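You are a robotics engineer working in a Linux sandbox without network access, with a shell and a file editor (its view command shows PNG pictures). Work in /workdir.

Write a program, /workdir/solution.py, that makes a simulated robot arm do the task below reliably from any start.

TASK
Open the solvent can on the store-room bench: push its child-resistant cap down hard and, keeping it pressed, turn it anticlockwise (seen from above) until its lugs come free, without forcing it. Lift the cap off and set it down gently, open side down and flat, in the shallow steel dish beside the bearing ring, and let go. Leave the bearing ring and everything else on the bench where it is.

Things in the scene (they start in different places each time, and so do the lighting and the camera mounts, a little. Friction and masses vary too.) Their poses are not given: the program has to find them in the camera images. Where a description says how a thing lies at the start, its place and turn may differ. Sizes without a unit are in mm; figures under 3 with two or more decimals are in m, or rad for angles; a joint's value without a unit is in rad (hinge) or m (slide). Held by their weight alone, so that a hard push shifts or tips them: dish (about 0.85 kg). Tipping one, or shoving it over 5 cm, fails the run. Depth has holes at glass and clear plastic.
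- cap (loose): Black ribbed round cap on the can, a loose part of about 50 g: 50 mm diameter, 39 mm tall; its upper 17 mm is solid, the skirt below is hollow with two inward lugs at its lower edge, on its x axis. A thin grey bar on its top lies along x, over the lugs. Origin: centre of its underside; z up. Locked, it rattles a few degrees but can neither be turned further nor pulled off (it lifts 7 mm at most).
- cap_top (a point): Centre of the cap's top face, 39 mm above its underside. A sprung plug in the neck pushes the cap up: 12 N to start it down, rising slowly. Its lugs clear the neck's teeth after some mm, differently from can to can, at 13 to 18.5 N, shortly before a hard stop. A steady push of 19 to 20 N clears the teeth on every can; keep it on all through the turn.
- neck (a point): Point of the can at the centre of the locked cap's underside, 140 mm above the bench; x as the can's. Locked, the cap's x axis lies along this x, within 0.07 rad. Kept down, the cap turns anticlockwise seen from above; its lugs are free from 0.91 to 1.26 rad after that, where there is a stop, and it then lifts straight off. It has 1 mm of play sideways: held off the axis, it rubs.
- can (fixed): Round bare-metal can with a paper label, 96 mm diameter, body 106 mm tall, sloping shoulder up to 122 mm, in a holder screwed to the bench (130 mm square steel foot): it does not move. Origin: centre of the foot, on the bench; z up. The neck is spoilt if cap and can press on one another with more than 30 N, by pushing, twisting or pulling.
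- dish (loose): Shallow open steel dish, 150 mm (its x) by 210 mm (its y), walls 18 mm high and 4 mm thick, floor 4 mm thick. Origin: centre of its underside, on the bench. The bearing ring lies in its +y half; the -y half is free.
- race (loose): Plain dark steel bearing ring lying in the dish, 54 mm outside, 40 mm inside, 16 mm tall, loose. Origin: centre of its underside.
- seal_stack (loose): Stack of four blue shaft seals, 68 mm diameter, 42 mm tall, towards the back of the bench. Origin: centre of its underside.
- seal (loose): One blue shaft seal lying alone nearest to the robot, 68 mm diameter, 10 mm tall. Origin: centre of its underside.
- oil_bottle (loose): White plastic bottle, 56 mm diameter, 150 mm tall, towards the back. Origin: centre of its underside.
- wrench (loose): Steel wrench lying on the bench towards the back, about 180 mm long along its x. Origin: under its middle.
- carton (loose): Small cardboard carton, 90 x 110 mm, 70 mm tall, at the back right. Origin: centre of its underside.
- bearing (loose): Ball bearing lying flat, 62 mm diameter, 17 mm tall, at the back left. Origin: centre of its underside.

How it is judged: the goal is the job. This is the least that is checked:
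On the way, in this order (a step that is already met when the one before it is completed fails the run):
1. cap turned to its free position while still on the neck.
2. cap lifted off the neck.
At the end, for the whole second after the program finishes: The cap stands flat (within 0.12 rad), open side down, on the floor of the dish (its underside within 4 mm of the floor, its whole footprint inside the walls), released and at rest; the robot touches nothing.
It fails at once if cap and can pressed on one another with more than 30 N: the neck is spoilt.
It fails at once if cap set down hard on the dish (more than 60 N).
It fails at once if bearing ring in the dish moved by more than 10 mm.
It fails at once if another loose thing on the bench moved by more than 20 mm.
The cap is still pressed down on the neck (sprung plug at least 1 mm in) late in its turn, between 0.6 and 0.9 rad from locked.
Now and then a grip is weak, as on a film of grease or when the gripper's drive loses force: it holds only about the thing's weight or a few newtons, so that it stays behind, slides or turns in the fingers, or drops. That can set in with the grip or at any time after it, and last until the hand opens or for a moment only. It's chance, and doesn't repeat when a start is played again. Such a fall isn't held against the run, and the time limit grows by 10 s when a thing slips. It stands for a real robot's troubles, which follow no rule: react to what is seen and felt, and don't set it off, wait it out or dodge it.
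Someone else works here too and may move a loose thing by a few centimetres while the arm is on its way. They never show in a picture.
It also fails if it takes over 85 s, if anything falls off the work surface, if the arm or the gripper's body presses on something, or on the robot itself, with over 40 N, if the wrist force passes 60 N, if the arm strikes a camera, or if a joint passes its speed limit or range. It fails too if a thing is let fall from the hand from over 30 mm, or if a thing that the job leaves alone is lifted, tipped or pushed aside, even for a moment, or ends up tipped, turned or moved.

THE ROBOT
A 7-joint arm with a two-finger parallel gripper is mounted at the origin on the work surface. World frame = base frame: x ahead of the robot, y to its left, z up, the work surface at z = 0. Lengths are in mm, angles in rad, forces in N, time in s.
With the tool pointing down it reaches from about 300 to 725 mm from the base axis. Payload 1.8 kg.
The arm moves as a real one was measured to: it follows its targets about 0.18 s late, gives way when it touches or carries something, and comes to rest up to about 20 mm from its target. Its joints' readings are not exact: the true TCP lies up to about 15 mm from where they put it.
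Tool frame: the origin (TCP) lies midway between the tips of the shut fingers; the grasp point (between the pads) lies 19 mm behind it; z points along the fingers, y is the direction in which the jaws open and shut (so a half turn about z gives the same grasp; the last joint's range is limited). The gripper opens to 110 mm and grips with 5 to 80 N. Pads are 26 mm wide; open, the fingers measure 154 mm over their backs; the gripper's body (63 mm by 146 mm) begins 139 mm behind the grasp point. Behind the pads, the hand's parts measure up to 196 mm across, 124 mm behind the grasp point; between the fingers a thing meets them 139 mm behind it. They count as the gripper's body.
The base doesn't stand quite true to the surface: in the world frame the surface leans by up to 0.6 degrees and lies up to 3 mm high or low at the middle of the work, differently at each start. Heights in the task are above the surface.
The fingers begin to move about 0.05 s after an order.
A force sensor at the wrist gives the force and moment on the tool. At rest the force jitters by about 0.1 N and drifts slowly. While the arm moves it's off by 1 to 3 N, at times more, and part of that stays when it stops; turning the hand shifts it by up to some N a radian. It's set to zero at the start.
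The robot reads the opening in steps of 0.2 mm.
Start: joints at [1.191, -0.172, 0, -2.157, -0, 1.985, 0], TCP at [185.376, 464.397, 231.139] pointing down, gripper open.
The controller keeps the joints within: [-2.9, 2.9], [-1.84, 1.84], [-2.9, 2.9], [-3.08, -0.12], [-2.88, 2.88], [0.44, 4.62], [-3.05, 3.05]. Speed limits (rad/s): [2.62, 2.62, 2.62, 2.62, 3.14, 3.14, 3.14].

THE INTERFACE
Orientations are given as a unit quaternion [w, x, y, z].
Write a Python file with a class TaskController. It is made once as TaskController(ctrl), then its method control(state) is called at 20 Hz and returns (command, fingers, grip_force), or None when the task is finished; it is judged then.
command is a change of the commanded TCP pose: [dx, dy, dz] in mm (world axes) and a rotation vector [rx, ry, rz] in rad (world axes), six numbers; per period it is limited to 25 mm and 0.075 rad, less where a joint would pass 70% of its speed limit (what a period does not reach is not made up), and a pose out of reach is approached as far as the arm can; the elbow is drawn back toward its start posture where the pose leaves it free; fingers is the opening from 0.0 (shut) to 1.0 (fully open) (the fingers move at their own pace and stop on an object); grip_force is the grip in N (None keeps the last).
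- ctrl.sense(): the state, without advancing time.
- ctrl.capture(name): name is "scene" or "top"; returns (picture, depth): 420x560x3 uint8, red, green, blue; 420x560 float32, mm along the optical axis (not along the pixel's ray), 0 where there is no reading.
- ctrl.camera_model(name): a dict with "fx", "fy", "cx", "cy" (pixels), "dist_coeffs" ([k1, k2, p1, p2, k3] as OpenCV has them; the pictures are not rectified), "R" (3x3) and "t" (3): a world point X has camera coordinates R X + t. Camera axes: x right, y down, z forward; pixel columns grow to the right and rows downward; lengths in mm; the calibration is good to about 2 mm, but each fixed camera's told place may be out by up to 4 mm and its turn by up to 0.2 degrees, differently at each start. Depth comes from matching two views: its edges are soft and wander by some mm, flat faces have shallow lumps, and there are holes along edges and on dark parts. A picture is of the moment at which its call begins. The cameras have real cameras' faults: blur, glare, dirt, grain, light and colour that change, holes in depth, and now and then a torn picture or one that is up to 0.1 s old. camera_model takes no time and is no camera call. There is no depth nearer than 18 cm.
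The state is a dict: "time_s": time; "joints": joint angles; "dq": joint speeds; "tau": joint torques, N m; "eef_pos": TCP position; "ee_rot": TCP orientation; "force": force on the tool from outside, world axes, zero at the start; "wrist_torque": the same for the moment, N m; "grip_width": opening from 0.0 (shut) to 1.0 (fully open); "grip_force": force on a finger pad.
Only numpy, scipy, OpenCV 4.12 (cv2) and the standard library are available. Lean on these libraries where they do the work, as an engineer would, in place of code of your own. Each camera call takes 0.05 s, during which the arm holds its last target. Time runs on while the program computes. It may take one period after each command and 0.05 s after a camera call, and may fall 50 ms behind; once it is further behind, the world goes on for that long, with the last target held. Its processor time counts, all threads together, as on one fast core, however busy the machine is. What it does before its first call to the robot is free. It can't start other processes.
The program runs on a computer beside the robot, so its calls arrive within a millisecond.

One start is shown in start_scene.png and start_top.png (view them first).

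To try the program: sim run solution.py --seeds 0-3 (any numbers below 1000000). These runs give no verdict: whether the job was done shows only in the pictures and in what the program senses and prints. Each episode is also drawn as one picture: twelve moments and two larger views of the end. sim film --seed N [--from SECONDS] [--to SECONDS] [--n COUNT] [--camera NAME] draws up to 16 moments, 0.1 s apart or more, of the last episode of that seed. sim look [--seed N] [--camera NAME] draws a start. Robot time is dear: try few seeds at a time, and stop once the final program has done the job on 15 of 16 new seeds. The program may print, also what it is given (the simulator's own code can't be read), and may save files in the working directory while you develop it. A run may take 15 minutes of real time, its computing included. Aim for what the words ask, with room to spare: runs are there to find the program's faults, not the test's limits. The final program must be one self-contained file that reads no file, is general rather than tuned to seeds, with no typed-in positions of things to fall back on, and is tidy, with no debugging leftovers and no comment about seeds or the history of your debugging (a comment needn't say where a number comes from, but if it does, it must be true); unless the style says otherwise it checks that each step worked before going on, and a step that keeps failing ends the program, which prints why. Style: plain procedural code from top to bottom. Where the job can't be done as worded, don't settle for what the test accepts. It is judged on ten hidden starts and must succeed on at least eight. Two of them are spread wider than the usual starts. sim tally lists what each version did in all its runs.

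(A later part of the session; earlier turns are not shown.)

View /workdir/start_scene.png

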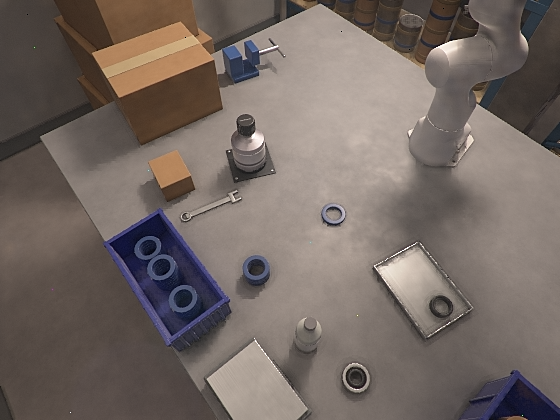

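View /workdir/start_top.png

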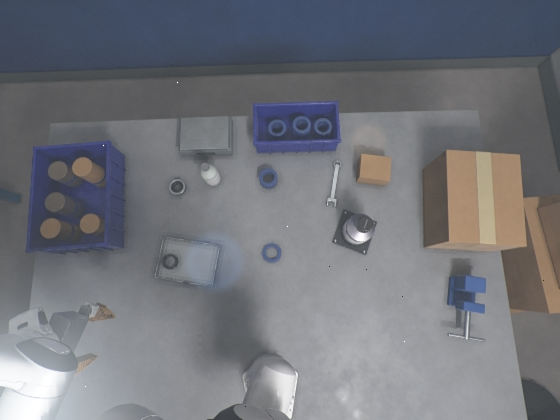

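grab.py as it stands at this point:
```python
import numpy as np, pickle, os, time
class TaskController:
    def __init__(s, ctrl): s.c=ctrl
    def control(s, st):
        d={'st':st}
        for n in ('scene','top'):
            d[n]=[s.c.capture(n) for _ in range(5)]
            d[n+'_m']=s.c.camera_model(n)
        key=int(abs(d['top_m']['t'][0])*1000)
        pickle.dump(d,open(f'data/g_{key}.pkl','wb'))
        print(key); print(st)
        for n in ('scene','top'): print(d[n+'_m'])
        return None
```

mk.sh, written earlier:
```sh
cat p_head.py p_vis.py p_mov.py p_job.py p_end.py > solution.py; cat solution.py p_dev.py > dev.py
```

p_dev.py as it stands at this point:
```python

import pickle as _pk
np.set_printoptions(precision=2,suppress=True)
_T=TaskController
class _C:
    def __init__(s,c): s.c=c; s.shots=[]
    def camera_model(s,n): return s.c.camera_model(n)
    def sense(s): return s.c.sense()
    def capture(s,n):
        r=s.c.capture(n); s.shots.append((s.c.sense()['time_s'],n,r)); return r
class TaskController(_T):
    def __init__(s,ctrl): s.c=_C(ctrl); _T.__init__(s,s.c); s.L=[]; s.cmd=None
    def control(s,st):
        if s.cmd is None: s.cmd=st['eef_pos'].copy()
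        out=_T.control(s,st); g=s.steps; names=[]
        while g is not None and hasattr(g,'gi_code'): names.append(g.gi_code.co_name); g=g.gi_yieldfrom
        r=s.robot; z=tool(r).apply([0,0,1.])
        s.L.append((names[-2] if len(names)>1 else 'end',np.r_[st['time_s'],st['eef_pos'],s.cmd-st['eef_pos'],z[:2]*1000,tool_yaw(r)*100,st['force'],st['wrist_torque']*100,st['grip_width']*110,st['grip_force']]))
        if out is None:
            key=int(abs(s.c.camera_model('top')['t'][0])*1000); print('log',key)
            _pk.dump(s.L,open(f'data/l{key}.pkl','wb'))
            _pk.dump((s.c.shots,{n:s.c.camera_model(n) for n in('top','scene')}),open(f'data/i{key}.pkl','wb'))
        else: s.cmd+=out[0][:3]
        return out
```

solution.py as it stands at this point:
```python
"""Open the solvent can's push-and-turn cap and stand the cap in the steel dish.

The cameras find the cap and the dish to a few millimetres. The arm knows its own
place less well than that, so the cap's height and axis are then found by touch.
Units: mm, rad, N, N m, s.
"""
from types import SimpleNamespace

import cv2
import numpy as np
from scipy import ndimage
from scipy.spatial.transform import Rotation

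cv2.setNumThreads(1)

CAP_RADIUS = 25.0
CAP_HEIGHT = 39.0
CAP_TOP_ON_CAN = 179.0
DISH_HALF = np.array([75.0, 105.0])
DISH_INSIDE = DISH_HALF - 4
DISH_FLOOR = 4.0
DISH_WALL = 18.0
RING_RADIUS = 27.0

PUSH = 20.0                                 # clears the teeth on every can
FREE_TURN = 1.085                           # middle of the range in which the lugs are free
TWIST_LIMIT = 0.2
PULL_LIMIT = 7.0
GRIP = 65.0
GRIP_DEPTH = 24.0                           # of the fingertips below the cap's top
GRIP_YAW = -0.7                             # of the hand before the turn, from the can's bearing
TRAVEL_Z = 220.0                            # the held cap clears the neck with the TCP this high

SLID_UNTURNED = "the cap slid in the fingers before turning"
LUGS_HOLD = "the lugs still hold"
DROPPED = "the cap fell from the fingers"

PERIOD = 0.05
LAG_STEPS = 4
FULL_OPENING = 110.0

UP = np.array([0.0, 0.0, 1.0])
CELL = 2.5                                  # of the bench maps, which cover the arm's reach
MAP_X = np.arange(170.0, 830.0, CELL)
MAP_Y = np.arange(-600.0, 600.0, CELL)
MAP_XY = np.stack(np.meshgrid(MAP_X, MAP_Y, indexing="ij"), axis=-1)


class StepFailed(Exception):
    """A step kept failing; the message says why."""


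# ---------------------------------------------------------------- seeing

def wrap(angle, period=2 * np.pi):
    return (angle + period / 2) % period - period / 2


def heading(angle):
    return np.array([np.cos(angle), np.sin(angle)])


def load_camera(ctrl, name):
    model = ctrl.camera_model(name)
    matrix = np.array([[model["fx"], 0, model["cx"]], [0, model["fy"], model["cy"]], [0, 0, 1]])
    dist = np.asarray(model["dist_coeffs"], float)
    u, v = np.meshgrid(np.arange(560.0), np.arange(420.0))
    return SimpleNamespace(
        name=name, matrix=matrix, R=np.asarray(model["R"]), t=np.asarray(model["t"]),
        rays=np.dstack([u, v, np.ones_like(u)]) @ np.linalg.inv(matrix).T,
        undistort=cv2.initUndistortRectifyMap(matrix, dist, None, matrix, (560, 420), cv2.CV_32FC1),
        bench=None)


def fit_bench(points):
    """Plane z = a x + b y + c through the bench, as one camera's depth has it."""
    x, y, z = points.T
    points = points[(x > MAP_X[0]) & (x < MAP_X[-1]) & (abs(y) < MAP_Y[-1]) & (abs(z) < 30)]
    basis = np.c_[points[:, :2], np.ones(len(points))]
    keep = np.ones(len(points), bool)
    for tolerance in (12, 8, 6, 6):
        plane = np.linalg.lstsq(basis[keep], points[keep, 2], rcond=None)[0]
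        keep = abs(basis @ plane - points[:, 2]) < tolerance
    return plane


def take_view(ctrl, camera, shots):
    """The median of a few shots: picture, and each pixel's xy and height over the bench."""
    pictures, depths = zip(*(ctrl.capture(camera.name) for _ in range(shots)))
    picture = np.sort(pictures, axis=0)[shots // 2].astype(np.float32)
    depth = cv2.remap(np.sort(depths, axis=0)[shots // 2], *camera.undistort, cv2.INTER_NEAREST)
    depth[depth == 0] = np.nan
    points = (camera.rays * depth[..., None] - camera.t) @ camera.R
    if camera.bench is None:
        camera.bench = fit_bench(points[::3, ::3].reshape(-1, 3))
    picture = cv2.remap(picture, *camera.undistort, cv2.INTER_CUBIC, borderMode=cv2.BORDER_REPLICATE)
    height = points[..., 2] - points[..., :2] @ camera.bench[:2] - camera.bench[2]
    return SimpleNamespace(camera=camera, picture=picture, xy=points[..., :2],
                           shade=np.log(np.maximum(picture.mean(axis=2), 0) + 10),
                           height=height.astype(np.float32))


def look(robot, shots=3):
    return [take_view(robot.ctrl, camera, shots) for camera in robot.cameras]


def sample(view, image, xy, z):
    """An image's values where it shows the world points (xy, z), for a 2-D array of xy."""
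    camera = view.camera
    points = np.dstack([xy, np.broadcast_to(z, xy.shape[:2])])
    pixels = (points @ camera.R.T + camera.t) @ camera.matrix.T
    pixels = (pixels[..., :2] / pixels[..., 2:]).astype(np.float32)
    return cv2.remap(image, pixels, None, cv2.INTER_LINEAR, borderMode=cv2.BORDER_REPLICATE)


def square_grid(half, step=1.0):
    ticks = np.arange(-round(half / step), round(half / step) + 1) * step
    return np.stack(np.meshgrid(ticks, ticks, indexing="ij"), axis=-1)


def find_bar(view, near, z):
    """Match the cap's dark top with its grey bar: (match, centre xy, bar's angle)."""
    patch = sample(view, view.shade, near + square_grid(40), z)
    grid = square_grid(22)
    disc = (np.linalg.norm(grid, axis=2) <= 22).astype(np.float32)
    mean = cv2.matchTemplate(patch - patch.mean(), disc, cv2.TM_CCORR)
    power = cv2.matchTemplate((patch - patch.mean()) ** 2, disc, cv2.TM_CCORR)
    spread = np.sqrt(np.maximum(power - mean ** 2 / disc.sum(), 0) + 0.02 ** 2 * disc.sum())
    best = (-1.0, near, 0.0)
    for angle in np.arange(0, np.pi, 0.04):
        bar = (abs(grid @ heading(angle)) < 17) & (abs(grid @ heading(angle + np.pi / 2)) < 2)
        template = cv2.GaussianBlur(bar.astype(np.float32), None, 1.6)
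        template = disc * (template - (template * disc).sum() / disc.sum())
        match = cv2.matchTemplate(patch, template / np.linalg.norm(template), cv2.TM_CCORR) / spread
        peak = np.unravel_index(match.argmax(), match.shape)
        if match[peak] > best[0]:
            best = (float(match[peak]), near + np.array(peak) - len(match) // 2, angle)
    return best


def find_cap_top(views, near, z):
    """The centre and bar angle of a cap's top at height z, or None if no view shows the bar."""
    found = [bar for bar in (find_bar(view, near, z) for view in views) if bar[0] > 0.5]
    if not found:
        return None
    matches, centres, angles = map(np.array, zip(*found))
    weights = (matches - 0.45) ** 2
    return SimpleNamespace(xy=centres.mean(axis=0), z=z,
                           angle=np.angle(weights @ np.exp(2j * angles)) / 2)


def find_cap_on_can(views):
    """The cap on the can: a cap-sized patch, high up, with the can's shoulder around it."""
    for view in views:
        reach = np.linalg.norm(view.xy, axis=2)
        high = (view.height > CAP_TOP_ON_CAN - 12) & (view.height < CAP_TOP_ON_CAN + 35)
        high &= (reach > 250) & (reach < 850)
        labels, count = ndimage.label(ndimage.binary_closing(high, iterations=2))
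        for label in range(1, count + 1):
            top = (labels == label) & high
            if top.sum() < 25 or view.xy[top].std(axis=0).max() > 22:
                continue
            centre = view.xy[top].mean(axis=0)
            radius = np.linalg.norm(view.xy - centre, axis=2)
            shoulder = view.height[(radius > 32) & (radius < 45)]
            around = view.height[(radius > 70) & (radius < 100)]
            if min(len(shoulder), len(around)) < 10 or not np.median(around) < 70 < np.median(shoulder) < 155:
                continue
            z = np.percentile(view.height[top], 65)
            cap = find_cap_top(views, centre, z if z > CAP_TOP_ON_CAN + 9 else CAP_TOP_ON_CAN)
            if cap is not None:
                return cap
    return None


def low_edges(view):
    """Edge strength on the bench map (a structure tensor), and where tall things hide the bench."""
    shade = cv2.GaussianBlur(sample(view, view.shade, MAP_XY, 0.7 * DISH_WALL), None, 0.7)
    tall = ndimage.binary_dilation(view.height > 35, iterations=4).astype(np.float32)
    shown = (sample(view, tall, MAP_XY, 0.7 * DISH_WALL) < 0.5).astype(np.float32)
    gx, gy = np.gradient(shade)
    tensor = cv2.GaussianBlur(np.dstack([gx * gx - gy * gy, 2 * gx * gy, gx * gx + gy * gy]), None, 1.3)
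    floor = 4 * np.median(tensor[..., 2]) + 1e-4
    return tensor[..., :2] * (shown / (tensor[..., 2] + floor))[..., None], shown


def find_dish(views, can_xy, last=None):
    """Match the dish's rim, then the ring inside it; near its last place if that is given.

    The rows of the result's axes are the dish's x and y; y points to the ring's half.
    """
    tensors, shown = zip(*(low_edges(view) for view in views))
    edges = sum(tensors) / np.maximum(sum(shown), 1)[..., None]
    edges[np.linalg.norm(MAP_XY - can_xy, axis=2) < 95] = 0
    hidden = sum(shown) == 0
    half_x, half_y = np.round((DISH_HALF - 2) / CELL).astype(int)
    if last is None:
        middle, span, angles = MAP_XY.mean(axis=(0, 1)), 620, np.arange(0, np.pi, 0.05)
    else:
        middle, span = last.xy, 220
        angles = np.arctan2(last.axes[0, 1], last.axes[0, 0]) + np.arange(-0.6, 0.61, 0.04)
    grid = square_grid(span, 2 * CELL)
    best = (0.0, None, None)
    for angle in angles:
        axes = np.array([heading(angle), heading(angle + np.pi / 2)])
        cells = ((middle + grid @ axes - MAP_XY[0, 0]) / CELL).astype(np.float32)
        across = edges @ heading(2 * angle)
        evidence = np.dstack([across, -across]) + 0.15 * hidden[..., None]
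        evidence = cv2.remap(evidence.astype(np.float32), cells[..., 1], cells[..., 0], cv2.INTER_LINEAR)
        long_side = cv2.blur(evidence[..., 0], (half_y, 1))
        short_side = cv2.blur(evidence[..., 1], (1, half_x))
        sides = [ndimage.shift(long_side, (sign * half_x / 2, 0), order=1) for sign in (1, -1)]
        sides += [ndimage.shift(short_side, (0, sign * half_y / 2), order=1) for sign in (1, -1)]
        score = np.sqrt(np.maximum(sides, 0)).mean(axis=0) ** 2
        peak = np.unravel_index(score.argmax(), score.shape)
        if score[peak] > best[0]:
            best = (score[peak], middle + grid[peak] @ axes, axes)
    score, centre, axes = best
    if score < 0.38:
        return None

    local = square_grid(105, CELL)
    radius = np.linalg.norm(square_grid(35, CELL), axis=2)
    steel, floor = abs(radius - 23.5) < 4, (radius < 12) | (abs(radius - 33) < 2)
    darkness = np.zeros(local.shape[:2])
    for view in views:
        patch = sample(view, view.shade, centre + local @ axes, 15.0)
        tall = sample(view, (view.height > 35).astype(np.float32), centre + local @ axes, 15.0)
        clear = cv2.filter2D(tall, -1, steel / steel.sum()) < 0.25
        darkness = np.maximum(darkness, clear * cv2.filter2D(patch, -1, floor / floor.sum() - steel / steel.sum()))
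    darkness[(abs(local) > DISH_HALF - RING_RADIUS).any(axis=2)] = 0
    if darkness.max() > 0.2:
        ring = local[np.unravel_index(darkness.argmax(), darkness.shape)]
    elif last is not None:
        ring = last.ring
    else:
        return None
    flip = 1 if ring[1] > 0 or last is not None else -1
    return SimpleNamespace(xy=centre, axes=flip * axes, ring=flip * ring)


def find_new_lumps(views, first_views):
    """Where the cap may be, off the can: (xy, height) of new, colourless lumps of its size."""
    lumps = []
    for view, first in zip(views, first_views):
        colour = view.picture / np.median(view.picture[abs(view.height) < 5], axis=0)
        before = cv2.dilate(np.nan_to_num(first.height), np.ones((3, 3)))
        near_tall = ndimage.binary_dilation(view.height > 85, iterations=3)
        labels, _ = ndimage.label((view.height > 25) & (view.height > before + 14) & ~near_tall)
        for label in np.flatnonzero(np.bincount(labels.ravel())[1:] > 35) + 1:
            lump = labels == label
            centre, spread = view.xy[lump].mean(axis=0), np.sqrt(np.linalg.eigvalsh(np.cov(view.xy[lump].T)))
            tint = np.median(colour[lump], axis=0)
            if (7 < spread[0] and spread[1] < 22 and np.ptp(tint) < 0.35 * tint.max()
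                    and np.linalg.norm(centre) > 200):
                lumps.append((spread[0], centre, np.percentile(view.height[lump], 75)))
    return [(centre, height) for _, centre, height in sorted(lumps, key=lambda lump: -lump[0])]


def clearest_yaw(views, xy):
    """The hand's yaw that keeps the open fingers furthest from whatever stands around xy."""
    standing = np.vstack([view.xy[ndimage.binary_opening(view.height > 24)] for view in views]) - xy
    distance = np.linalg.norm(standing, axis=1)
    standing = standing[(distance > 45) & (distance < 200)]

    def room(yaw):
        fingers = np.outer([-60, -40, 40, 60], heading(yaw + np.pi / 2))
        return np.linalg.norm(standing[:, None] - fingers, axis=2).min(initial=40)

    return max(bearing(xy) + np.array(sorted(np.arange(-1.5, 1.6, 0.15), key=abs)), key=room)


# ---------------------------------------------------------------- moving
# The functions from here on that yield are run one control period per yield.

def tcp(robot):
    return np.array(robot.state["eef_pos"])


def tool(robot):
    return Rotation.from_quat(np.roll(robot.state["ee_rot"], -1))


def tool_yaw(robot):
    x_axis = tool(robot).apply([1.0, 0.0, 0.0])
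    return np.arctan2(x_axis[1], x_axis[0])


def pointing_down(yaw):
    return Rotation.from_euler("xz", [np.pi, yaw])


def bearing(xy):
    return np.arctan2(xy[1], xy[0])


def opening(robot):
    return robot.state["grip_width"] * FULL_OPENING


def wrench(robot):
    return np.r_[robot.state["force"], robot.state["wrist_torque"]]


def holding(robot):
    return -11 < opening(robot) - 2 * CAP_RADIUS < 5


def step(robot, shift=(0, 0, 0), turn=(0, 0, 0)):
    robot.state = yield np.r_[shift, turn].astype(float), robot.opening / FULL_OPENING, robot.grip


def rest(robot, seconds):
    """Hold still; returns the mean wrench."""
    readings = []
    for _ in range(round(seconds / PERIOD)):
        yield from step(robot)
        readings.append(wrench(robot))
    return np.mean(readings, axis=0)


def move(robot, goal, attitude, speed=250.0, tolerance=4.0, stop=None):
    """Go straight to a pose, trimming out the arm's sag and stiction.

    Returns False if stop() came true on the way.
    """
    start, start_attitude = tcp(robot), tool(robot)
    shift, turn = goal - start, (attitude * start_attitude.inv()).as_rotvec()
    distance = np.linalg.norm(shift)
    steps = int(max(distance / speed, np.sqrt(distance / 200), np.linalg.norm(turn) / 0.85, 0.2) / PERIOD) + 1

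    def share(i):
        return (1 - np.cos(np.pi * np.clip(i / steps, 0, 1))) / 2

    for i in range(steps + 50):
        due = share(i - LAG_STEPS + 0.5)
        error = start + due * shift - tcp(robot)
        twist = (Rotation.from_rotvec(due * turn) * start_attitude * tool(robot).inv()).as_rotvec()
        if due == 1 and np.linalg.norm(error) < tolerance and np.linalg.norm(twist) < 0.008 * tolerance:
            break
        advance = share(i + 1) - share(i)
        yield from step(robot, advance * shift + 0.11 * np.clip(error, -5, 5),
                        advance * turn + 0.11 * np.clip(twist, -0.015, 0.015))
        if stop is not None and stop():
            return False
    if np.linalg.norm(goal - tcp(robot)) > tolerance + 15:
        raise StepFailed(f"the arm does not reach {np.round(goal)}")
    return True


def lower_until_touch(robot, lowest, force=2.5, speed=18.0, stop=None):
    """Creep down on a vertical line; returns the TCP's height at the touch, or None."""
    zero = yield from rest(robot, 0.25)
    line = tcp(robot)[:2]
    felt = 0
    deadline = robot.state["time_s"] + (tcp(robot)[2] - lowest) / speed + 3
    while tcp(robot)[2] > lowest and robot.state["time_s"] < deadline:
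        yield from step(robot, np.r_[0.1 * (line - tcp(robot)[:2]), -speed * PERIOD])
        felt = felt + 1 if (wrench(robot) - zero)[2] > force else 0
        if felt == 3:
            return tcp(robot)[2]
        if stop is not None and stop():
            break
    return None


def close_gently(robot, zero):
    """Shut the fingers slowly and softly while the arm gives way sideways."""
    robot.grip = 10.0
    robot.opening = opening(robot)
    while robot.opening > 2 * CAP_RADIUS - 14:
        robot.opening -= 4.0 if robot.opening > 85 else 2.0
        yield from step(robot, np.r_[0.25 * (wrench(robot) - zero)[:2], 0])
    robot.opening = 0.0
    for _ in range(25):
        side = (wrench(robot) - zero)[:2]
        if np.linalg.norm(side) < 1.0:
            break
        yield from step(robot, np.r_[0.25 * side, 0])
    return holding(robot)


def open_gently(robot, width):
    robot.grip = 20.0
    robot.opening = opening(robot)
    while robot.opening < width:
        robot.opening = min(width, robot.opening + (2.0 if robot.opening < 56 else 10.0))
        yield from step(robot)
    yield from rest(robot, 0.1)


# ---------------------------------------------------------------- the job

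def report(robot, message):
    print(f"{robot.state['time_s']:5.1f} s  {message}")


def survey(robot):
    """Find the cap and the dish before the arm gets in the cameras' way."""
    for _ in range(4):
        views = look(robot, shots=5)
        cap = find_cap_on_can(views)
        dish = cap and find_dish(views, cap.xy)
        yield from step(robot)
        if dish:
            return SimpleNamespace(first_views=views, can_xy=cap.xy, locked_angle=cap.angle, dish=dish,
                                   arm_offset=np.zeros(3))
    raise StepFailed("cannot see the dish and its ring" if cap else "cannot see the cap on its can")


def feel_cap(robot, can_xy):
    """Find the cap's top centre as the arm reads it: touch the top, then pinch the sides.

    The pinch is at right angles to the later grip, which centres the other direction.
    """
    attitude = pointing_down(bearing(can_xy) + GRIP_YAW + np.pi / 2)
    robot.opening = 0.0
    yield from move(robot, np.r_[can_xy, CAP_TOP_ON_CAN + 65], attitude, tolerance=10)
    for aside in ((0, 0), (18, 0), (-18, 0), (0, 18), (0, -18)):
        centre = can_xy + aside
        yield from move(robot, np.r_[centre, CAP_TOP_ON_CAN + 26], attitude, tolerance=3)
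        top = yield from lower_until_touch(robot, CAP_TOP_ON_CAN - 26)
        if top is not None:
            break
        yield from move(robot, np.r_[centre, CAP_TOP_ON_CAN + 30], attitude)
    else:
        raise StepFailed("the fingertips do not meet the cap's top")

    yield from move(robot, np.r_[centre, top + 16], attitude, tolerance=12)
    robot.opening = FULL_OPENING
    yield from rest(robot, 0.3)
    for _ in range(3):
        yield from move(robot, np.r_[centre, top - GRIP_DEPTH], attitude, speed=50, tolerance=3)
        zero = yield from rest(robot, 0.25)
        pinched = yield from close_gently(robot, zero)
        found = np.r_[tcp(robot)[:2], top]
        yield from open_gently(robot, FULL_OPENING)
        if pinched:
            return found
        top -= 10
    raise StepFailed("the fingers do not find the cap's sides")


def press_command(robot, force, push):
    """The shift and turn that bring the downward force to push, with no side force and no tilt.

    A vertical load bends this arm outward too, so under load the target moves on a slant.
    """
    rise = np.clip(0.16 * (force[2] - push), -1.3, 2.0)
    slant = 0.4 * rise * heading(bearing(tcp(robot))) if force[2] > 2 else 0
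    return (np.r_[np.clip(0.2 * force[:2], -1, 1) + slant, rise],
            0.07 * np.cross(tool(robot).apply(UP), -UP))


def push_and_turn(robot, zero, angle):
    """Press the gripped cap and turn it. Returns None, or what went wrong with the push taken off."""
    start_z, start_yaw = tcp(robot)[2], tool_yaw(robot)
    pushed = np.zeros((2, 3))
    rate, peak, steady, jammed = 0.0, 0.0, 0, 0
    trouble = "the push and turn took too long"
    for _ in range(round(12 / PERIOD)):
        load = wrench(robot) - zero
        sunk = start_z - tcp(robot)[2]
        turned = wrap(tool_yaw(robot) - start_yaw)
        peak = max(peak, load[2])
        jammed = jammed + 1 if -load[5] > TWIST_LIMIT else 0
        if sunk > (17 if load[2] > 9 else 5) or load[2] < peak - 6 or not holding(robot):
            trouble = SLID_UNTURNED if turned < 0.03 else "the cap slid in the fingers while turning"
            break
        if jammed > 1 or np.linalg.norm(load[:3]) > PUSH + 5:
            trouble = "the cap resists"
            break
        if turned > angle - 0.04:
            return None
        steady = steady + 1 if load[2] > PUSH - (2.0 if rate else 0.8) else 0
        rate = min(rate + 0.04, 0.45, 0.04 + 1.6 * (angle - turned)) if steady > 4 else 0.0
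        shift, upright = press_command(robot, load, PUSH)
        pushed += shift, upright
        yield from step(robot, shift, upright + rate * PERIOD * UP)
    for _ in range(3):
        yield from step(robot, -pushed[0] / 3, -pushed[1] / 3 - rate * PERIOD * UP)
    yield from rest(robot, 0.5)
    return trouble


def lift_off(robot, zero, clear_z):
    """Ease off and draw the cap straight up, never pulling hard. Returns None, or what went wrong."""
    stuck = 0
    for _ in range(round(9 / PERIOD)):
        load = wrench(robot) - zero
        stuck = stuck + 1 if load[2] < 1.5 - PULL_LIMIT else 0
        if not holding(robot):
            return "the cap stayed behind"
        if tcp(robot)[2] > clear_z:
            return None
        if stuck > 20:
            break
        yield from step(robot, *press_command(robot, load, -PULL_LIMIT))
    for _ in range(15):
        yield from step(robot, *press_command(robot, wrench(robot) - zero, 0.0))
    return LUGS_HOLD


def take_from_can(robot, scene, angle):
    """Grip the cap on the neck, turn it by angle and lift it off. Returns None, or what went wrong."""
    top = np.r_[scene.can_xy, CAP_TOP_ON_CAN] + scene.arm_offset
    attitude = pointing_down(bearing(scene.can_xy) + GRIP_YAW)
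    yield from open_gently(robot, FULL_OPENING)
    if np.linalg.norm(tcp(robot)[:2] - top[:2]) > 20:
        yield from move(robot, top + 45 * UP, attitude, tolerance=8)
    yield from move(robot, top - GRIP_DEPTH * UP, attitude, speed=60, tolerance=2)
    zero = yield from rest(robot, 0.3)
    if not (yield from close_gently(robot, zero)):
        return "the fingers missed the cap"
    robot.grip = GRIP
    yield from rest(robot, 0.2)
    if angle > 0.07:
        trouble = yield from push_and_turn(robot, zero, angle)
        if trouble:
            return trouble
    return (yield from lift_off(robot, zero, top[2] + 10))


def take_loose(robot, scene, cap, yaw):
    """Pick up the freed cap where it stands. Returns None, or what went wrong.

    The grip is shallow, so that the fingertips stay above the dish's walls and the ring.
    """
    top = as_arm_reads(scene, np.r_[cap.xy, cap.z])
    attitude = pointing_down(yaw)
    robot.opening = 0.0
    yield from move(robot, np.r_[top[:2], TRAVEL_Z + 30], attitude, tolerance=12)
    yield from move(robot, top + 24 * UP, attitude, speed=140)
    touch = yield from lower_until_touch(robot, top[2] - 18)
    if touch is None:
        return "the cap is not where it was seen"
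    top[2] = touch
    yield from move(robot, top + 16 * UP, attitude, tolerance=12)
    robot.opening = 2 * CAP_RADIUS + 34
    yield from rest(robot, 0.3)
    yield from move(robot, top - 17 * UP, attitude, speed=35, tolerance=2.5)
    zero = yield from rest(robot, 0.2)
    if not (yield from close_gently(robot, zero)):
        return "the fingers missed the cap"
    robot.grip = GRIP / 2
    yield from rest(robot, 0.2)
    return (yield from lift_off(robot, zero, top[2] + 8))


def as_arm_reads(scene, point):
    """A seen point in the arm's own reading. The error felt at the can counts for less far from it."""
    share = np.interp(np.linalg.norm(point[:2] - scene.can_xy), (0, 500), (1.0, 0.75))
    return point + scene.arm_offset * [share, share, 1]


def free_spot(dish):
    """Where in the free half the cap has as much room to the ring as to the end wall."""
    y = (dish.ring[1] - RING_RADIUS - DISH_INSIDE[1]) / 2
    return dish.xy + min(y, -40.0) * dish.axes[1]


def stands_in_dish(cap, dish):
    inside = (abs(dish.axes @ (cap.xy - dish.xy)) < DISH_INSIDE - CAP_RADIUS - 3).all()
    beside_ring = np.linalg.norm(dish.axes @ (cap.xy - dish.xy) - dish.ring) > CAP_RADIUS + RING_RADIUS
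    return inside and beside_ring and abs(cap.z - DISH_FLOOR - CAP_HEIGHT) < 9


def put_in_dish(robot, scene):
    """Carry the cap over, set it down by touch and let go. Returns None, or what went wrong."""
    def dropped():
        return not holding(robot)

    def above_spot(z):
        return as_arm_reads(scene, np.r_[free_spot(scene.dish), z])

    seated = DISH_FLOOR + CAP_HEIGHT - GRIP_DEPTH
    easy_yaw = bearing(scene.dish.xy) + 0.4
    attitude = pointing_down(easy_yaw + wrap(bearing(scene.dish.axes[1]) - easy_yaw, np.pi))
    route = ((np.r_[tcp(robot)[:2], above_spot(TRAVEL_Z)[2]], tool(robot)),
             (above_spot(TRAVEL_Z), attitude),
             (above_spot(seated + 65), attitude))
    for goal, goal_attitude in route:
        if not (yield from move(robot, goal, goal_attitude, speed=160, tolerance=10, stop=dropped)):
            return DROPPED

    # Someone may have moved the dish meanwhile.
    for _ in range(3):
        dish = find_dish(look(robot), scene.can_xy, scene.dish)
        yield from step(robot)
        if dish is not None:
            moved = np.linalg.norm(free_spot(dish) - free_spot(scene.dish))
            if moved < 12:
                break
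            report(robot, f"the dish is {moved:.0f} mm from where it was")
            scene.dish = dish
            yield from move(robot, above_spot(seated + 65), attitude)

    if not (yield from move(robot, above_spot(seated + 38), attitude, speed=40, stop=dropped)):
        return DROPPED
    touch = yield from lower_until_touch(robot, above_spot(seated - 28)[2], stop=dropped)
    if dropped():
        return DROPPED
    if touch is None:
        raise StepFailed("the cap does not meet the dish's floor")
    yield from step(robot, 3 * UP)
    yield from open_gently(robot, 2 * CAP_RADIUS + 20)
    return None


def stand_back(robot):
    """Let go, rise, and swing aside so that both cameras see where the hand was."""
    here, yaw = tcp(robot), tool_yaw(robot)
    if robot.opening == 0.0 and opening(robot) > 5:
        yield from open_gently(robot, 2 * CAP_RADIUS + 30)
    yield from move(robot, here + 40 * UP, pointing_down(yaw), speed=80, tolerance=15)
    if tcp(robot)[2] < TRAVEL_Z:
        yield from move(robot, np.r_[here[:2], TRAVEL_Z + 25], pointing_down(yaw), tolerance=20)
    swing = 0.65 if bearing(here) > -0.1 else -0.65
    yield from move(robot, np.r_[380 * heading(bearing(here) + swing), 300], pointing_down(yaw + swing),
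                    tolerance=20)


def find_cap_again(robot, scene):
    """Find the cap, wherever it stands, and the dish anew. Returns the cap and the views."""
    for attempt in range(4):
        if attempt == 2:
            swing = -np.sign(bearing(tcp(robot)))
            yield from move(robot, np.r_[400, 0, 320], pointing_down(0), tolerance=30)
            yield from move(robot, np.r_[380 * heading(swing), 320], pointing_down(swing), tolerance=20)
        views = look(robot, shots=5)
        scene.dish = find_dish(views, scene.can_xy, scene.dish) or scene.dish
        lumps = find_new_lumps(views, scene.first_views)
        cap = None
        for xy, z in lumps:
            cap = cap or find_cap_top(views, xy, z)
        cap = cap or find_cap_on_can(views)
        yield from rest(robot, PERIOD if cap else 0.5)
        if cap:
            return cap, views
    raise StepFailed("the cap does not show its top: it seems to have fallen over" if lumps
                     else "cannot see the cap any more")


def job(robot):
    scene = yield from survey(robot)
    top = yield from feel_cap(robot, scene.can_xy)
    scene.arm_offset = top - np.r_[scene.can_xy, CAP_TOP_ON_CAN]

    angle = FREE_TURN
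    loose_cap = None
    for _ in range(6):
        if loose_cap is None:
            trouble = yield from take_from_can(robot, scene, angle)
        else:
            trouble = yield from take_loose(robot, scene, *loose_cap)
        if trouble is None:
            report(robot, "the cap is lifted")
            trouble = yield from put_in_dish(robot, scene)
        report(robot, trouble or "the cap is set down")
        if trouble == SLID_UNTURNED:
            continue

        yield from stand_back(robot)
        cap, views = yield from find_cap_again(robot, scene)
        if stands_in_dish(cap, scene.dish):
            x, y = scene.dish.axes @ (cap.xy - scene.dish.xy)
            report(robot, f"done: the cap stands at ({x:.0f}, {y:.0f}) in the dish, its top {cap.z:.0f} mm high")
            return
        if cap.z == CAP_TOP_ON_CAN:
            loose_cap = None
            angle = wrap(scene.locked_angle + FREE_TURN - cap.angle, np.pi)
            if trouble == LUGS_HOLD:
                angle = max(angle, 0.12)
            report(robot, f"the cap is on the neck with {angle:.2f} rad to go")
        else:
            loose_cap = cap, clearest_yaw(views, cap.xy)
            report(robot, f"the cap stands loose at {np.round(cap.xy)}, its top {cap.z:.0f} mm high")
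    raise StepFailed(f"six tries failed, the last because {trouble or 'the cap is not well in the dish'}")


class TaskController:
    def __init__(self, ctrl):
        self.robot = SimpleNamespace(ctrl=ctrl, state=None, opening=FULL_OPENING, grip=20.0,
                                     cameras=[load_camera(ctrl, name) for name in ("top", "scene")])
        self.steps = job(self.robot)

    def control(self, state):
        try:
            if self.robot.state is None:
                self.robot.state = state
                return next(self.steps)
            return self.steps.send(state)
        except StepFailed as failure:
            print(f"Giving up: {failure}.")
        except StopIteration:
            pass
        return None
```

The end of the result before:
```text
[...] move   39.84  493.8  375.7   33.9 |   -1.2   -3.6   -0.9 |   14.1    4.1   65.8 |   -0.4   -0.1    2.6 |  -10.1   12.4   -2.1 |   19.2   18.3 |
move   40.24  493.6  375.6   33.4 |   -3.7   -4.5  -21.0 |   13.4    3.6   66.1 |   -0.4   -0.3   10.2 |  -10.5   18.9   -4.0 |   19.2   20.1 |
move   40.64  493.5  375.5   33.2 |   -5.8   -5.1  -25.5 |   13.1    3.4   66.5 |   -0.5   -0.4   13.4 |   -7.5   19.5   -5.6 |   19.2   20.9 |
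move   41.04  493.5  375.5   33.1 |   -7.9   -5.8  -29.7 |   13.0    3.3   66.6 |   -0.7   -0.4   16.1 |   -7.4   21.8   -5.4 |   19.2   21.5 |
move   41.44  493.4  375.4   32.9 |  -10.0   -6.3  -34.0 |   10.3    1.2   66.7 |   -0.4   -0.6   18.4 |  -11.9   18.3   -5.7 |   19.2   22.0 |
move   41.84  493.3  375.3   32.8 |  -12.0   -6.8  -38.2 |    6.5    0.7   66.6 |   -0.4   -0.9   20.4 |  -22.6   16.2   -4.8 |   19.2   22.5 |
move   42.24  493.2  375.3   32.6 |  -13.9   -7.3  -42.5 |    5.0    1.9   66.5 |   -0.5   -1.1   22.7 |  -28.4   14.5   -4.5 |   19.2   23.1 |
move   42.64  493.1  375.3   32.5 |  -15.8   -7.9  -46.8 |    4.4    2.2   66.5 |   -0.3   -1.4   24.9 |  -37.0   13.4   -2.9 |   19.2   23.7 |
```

```bash
cd /workdir; cat > ed.py <<'E'
def sub(f,*pairs):
    s=open(f).read()
    for a,b in pairs:
        assert s.count(a)==1,(f,a); s=s.replace(a,b)
    open(f,'w').write(s)
def between(f,a,b,new):
    s=open(f).read(); i=s.index(a); j=s.index(b,i) if b else len(s); open(f,'w').write(s[:i]+new+s[j:])
E
python3 - <<'E'
from ed import *
between('p_vis.py','def find_cap_on_can','def low_edges','''def find_cap_on_can(views):
    """The cap on the can: a cap-sized patch, high up, with the can's shoulder around it.

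    Its angle is None if the bar does not show.
    """
    without_bar = None
    for view in views:
        reach = np.linalg.norm(view.xy, axis=2)
        high = (view.height > CAP_TOP_ON_CAN - 12) & (view.height < CAP_TOP_ON_CAN + 35)
        high &= (reach > 250) & (reach < 850)
        labels, count = ndimage.label(ndimage.binary_closing(high, iterations=2))
        for label in range(1, count + 1):
            top = (labels == label) & high
            if top.sum() < 25 or view.xy[top].std(axis=0).max() > 22:
                continue
            centre = view.xy[top].mean(axis=0)
            radius = np.linalg.norm(view.xy - centre, axis=2)
            shoulder = view.height[(radius > 32) & (radius < 45)]
            around = view.height[(radius > 70) & (radius < 100)]
            if min(len(shoulder), len(around)) < 10:
                continue
            if np.median(around) > 40 or not 70 < np.median(shoulder) < 155:
                continue
            z = np.percentile(view.height[top], 65)
            z = z if z > CAP_TOP_ON_CAN + 7 else CAP_TOP_ON_CAN
            cap = find_cap_top(views, centre, z)
            if cap is not None:
                return cap
            without_bar = without_bar or SimpleNamespace(xy=centre, z=z, angle=None)
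    return without_bar


''')
between('p_mov.py','def lower_until_touch','def close_gently','''def lower_until_touch(robot, lowest, stop=None):
    """Creep down on a vertical line; returns the TCP's height at the touch, or None."""
    speed = 18.0
    zero = yield from rest(robot, 0.25)
    line = tcp(robot)[:2]
    felt = 0
    deadline = robot.state["time_s"] + (tcp(robot)[2] - lowest) / speed + 3
    while tcp(robot)[2] > lowest and robot.state["time_s"] < deadline:
        last_z = tcp(robot)[2]
        yield from step(robot, np.r_[0.1 * (line - tcp(robot)[:2]), -speed * PERIOD])
        force = (wrench(robot) - zero)[2]
        felt = felt + 1 if force > 2.5 else 0
        if felt >= 3 and (last_z - tcp(robot)[2] < 0.4 * speed * PERIOD or force > 7):
            return tcp(robot)[2]
        if stop is not None and stop():
            break
    return None


def straddle(robot, goal, attitude, tolerance):
    """Bring the open fingers down around the cap. Returns False if they land on something."""
    zero = wrench(robot)
    return (yield from move(robot, goal, attitude, speed=50, tolerance=tolerance,
                            stop=lambda: (wrench(robot) - zero)[2] > 8))


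''')
sub('p_job.py',
("""        yield from move(robot, np.r_[centre, top - GRIP_DEPTH], attitude, speed=50, tolerance=3)
""","""        if not (yield from straddle(robot, np.r_[centre, top - GRIP_DEPTH], attitude, tolerance=3)):
            yield from move(robot, np.r_[centre, top + 16], attitude)
            continue
"""),
("def take_from_can(robot, scene, angle):","def take_from_can(robot, scene, cap):"),
("turn it by angle and lift","turn it free and lift"),
("""    top = np.r_[scene.can_xy, CAP_TOP_ON_CAN] + scene.arm_offset
    attitude = pointing_down(bearing(scene.can_xy) + GRIP_YAW)
""","""    askew = np.linalg.norm(cap.xy - scene.can_xy) > 8 and scene.turn_left < 0.1
    top = np.r_[cap.xy if askew else scene.can_xy, cap.z] + scene.arm_offset
    yaw = bearing(scene.can_xy) + GRIP_YAW
    if askew:
        # Jaws that shut along the lean set the cap upright.
        yaw += wrap(bearing(cap.xy - scene.can_xy) + np.pi / 2 - yaw, np.pi)
    attitude = pointing_down(yaw)
"""),
("""    yield from move(robot, top - GRIP_DEPTH * UP, attitude, speed=60, tolerance=2)
""","""    if not (yield from straddle(robot, top - GRIP_DEPTH * UP, attitude, tolerance=2)):
        return "the fingers landed on something"
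"""),
("""    if angle > 0.07:
        trouble = yield from push_and_turn(robot, zero, angle)
""","""    if scene.turn_left > 0.07:
        trouble = yield from push_and_turn(robot, zero, scene.turn_left)
        scene.turn_left -= wrap(tool_yaw(robot) - yaw)
"""),
("def take_loose(robot, scene, cap, yaw):","def take_from_bench(robot, scene, cap):"),
("Pick up the freed cap where","Pick up the fallen cap where"),
("""    top = as_arm_reads(scene, np.r_[cap.xy, cap.z])
    attitude = pointing_down(yaw)""","""    top = as_arm_reads(scene, np.r_[cap.xy, max(cap.z, CAP_HEIGHT)])
    attitude = pointing_down(clearest_yaw(scene.last_views, cap.xy))"""),
("top[2] - 18)","top[2] - 14)"),
('"the cap is not where it was seen"','"the cap\'s top is not where it was seen"'),
("""    yield from move(robot, top - 17 * UP, attitude, speed=35, tolerance=2.5)
""","""    if not (yield from straddle(robot, top - 17 * UP, attitude, tolerance=2.5)):
        return "the fingers landed on something"
"""),
("""            return SimpleNamespace(first_views=views, can_xy=cap.xy, locked_angle=cap.angle, dish=dish,
                                   arm_offset=np.zeros(3))""","""            cap.z = CAP_TOP_ON_CAN
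            return cap, SimpleNamespace(first_views=views, last_views=views, dish=dish, can_xy=cap.xy,
                                        locked_angle=cap.angle, turn_left=FREE_TURN, arm_offset=None)"""),
("""             (above_spot(TRAVEL_Z), attitude),
             (above_spot(seated + 65), attitude))""","""             (above_spot(TRAVEL_Z), attitude))"""))
between('p_job.py','    # Someone may have moved','    yield from step(robot, 3 * UP)','''    for _ in range(2):
        # Someone may have moved the dish meanwhile.
        for _ in range(3):
            if not (yield from move(robot, above_spot(seated + 65), attitude, tolerance=10, stop=dropped)):
                return DROPPED
            dish = find_dish(look(robot), scene.can_xy, scene.dish)
            yield from step(robot)
            if dish is not None:
                moved = np.linalg.norm(free_spot(dish) - free_spot(scene.dish))
                if moved < 12:
                    break
                report(robot, f"the dish is {moved:.0f} mm from where it was")
                scene.dish = dish
        yield from move(robot, above_spot(seated + 38), attitude, speed=40, stop=dropped)
        touch = yield from lower_until_touch(robot, above_spot(seated - 34)[2], stop=dropped)
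        if dropped():
            return DROPPED
        if touch is None:
            raise StepFailed("the cap does not meet the dish's floor")
        if touch < above_spot(seated + 9)[2]:
            break
        report(robot, "the cap touched down higher than expected")
''')
between('p_job.py','def find_cap_again',None,'''def find_cap_again(robot, scene):
    """Find the cap, wherever it stands, and the dish anew."""
    for attempt in range(4):
        if attempt == 2:
            swing = -np.sign(bearing(tcp(robot)))
            yield from move(robot, np.r_[400, 0, 320], pointing_down(0), tolerance=30)
            yield from move(robot, np.r_[380 * heading(swing), 320], pointing_down(swing), tolerance=20)
        views = scene.last_views = look(robot, shots=5)
        scene.dish = find_dish(views, scene.can_xy, scene.dish) or scene.dish
        cap = find_cap_on_can(views)
        if cap is not None and np.linalg.norm(cap.xy - scene.can_xy) > 35:
            cap = None
        lumps = find_new_lumps(views, scene.first_views)
        for xy, z in lumps:
            if cap is None and z > CAP_HEIGHT - 4:
                cap = find_cap_top(views, xy, z)
        yield from rest(robot, PERIOD if cap else 0.5)
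        if cap:
            return cap
    raise StepFailed("the cap does not show its top: it seems to have fallen over" if lumps
                     else "cannot see the cap any more")


def job(robot):
    cap, scene = yield from survey(robot)
    felt_top = yield from feel_cap(robot, scene.can_xy)
    scene.arm_offset = felt_top - np.r_[cap.xy, cap.z]

    for _ in range(6):
        if cap.z >= CAP_TOP_ON_CAN:
            trouble = yield from take_from_can(robot, scene, cap)
        else:
            trouble = yield from take_from_bench(robot, scene, cap)
        if trouble is None:
            report(robot, "the cap is lifted")
            trouble = yield from put_in_dish(robot, scene)
        report(robot, trouble or "the cap is set down")
        if trouble == SLID_UNTURNED:
            continue

        yield from stand_back(robot)
        cap = yield from find_cap_again(robot, scene)
        if stands_in_dish(cap, scene.dish):
            x, y = scene.dish.axes @ (cap.xy - scene.dish.xy)
            report(robot, f"done: the cap stands at ({x:.0f}, {y:.0f}) in the dish, its top {cap.z:.0f} mm high")
            return
        square_on_neck = cap.z == CAP_TOP_ON_CAN and np.linalg.norm(cap.xy - scene.can_xy) < 10
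        if square_on_neck and cap.angle is not None and scene.locked_angle is not None:
            scene.turn_left = wrap(scene.locked_angle + FREE_TURN - cap.angle, np.pi)
        if trouble == LUGS_HOLD:
            scene.turn_left = max(scene.turn_left, 0.12)
        report(robot, f"trying again: the cap's top is at {np.round(np.r_[cap.xy, cap.z])}, "
                      f"with {max(scene.turn_left, 0):.2f} rad left to turn")
    raise StepFailed(f"six tries failed, the last because {trouble or 'the cap is not well in the dish'}")

''')
sub('p_dev.py',("_pk.dump((s.c.shots,","_pk.dump((s.c.shots[:10]+s.c.shots[-10:],"))
E
sh mk.sh; sim run grab.py --seeds 8-27 | grep -c ran
cat > t2.py <<'E'
import pickle,glob
src=open('solution.py').read().replace("    if score < 0.38:","    print('  dish %.2f'%score,end='')\n    if score < 0.38:").replace("    if darkness.max() > 0.2:","    print(' dark %.2f'%darkness.max(),end='')\n    if darkness.max() > 0.2:")
exec(src)
np.set_printoptions(precision=2,suppress=True)
class C:
    def __init__(s,d): s.d=d; s.i=0
    def camera_model(s,n): return s.d[n+'_m']
    def capture(s,n): s.i+=1; return s.d[n][s.i%len(s.d[n])]
tiles=[]
for f in sorted(glob.glob('data/g_*.pkl')):
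    c=C(pickle.load(open(f,'rb')))
    r=SimpleNamespace(ctrl=c,cameras=[load_camera(c,n) for n in('top','scene')])
    v=look(r,5); cap=find_cap_on_can(v); b=[find_bar(w,cap.xy,179.) for w in v]
    print(cap.xy.round(),cap.z,[find_cap_on_can([w]) is not None for w in v],np.array([b[0][0],b[1][0]]),b[0][1]-b[1][1],'%.2f'%wrap(b[0][2]-b[1][2],np.pi),end='')
    d=find_dish(v,cap.xy); print(' ',d.xy.round(),d.ring)
    im=np.clip(sample(v[0],v[0].picture,MAP_XY,12.),0,255).astype(np.uint8)[...,::-1].copy()
    px=lambda p:tuple(((p-MAP_XY[0,0])/CELL)[::-1].astype(int).tolist())
    for sx in(1,-1):
        for sy in(1,-1): cv2.circle(im,px(d.xy+(DISH_HALF*[sx,sy])@d.axes),2,(0,255,0),-1)
    cv2.circle(im,px(d.xy+d.ring@d.axes),2,(0,0,255),-1); cv2.circle(im,px(free_spot(d)),10,(0,255,255)); cv2.circle(im,px(cap.xy),2,(255,0,255),-1)
    tiles.append(im[40:240,50:430])
cv2.imwrite('a.png',np.vstack([np.hstack(tiles[i:i+5]) for i in range(0,20,5)]))
shots,m=pickle.load(open('data/i24741.pkl','rb'))
d={n+'_m':m[n] for n in m}; c=C(d); r=SimpleNamespace(ctrl=c,cameras=[load_camera(c,n) for n in('top','scene')]); V=[]
for part in (shots[:10],shots[-10:]):
    for n in m: d[n]=[s[2] for s in part if s[1]==n]
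    V.append(look(r,5))
for xy,z in find_new_lumps(V[1],V[0]): print(xy,z,[find_bar(w,xy,z) for w in V[1]])
E
python3 t2.py
```

View /workdir/a.png

```text
20
[512. 313.] 179.0 [True, True] [0.89 0.68] [-3. -1.] 0.00  dish 0.86 dark 0.87  [ 421. -245.] [ 7.5 67.5]
[575. 185.] 179.0 [True, True] [0.61 0.67] [0. 0.] 0.00  dish 0.76 dark 0.59  [ 402. -122.] [-12.5  60. ]
[430. -82.] 179.0 [True, True] [0.79 0.78] [ 6. -2.] -0.08  dish 0.79 dark 0.53  [567. 140.] [20. 65.]
[591. 256.] 179.0 [True, True] [0.5  0.69] [8. 4.] 0.00  dish 0.83 dark 0.56  [ 601. -235.] [-15.  65.]
[ 610. -185.] 179.0 [True, True] [0.8  0.83] [-4.  4.] 0.04  dish 0.82 dark 0.79  [518. 122.] [-15.  65.]
[560. 110.] 179.0 [True, True] [0.73 0.78] [-3.  2.] 0.00  dish 0.74 dark 0.66  [ 481. -353.] [ 7.5 65. ]
[428. 134.] 179.0 [True, True] [0.64 0.72] [-6.  6.] 0.04  dish 0.76 dark 1.10  [ 449. -209.] [27.5 65. ]
[518. 364.] 179.0 [True, True] [0.87 0.81] [ 4. -2.] -0.04  dish 0.78 dark 0.71  [ 609. -314.] [ 5. 60.]
[ 537. -173.] 179.0 [True, True] [0.73 0.76] [7. 0.] 0.00  dish 0.79 dark 0.71  [489. 274.] [ 2.5 60. ]
[ 511. -270.] 179.0 [True, True] [0.61 0.53] [2. 2.] 0.00  dish 0.67 dark 0.54  [360. 378.] [-10.  60.]
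[ 412. -164.] 179.0 [True, True] [0.87 0.81] [-2. -2.] 0.10  dish 0.61 dark 0.75  [536.  49.] [-10.  60.]
[492. 144.] 179.0 [True, True] [0.67 0.71] [0. 0.] 0.04  dish 0.82 dark 0.70  [ 500. -147.] [15. 60.]
[ 436. -154.] 179.0 [True, True] [0.84 0.73] [-8. -6.] 0.00  dish 0.64 dark 1.07  [435. 138.] [ 7.5 67.5]
[522. 316.] 179.0 [True, True] [0.75 0.71] [ 4. -4.] 0.00  dish 0.79 dark 0.85  [ 511. -235.] [-5. 65.]
[479. 161.] 179.0 [True, True] [0.76 0.63] [-3.  1.] 0.04  dish 0.79 dark 0.81  [ 495. -363.] [-10.  65.]
[567. 266.] 179.0 [True, True] [0.86 0.62] [-6.  0.] -0.04  dish 0.72 dark 1.19  [ 366. -266.] [-5. 60.]
[ 410. -292.] 179.0 [True, True] [0.77 0.33] [ -5. -10.] 0.82  dish 0.69 dark 0.69  [530. 120.] [-7.5 55. ]
[ 582. -216.] 179.0 [True, True] [0.79 0.81] [-2. -7.] 0.00  dish 0.80 dark 0.72  [514. 198.] [-10.  60.]
[549. 169.] 179.0 [True, True] [0.82 0.71] [ 1. -2.] 0.04  dish 0.68 dark 0.54  [ 482. -226.] [12.5 65. ]
[ 401. -170.] 179.0 [True, True] [0.64 0.53] [-1. -7.] 0.00  dish 0.74 dark 0.47  [416. 334.] [ 5.  62.5]
[482.13 384.71] 33.200542 [(0.27214208245277405, array([483.13, 387.71]), np.float64(0.32)), (0.6127356290817261, array([487.13, 381.71]), np.float64(1.24))]
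```

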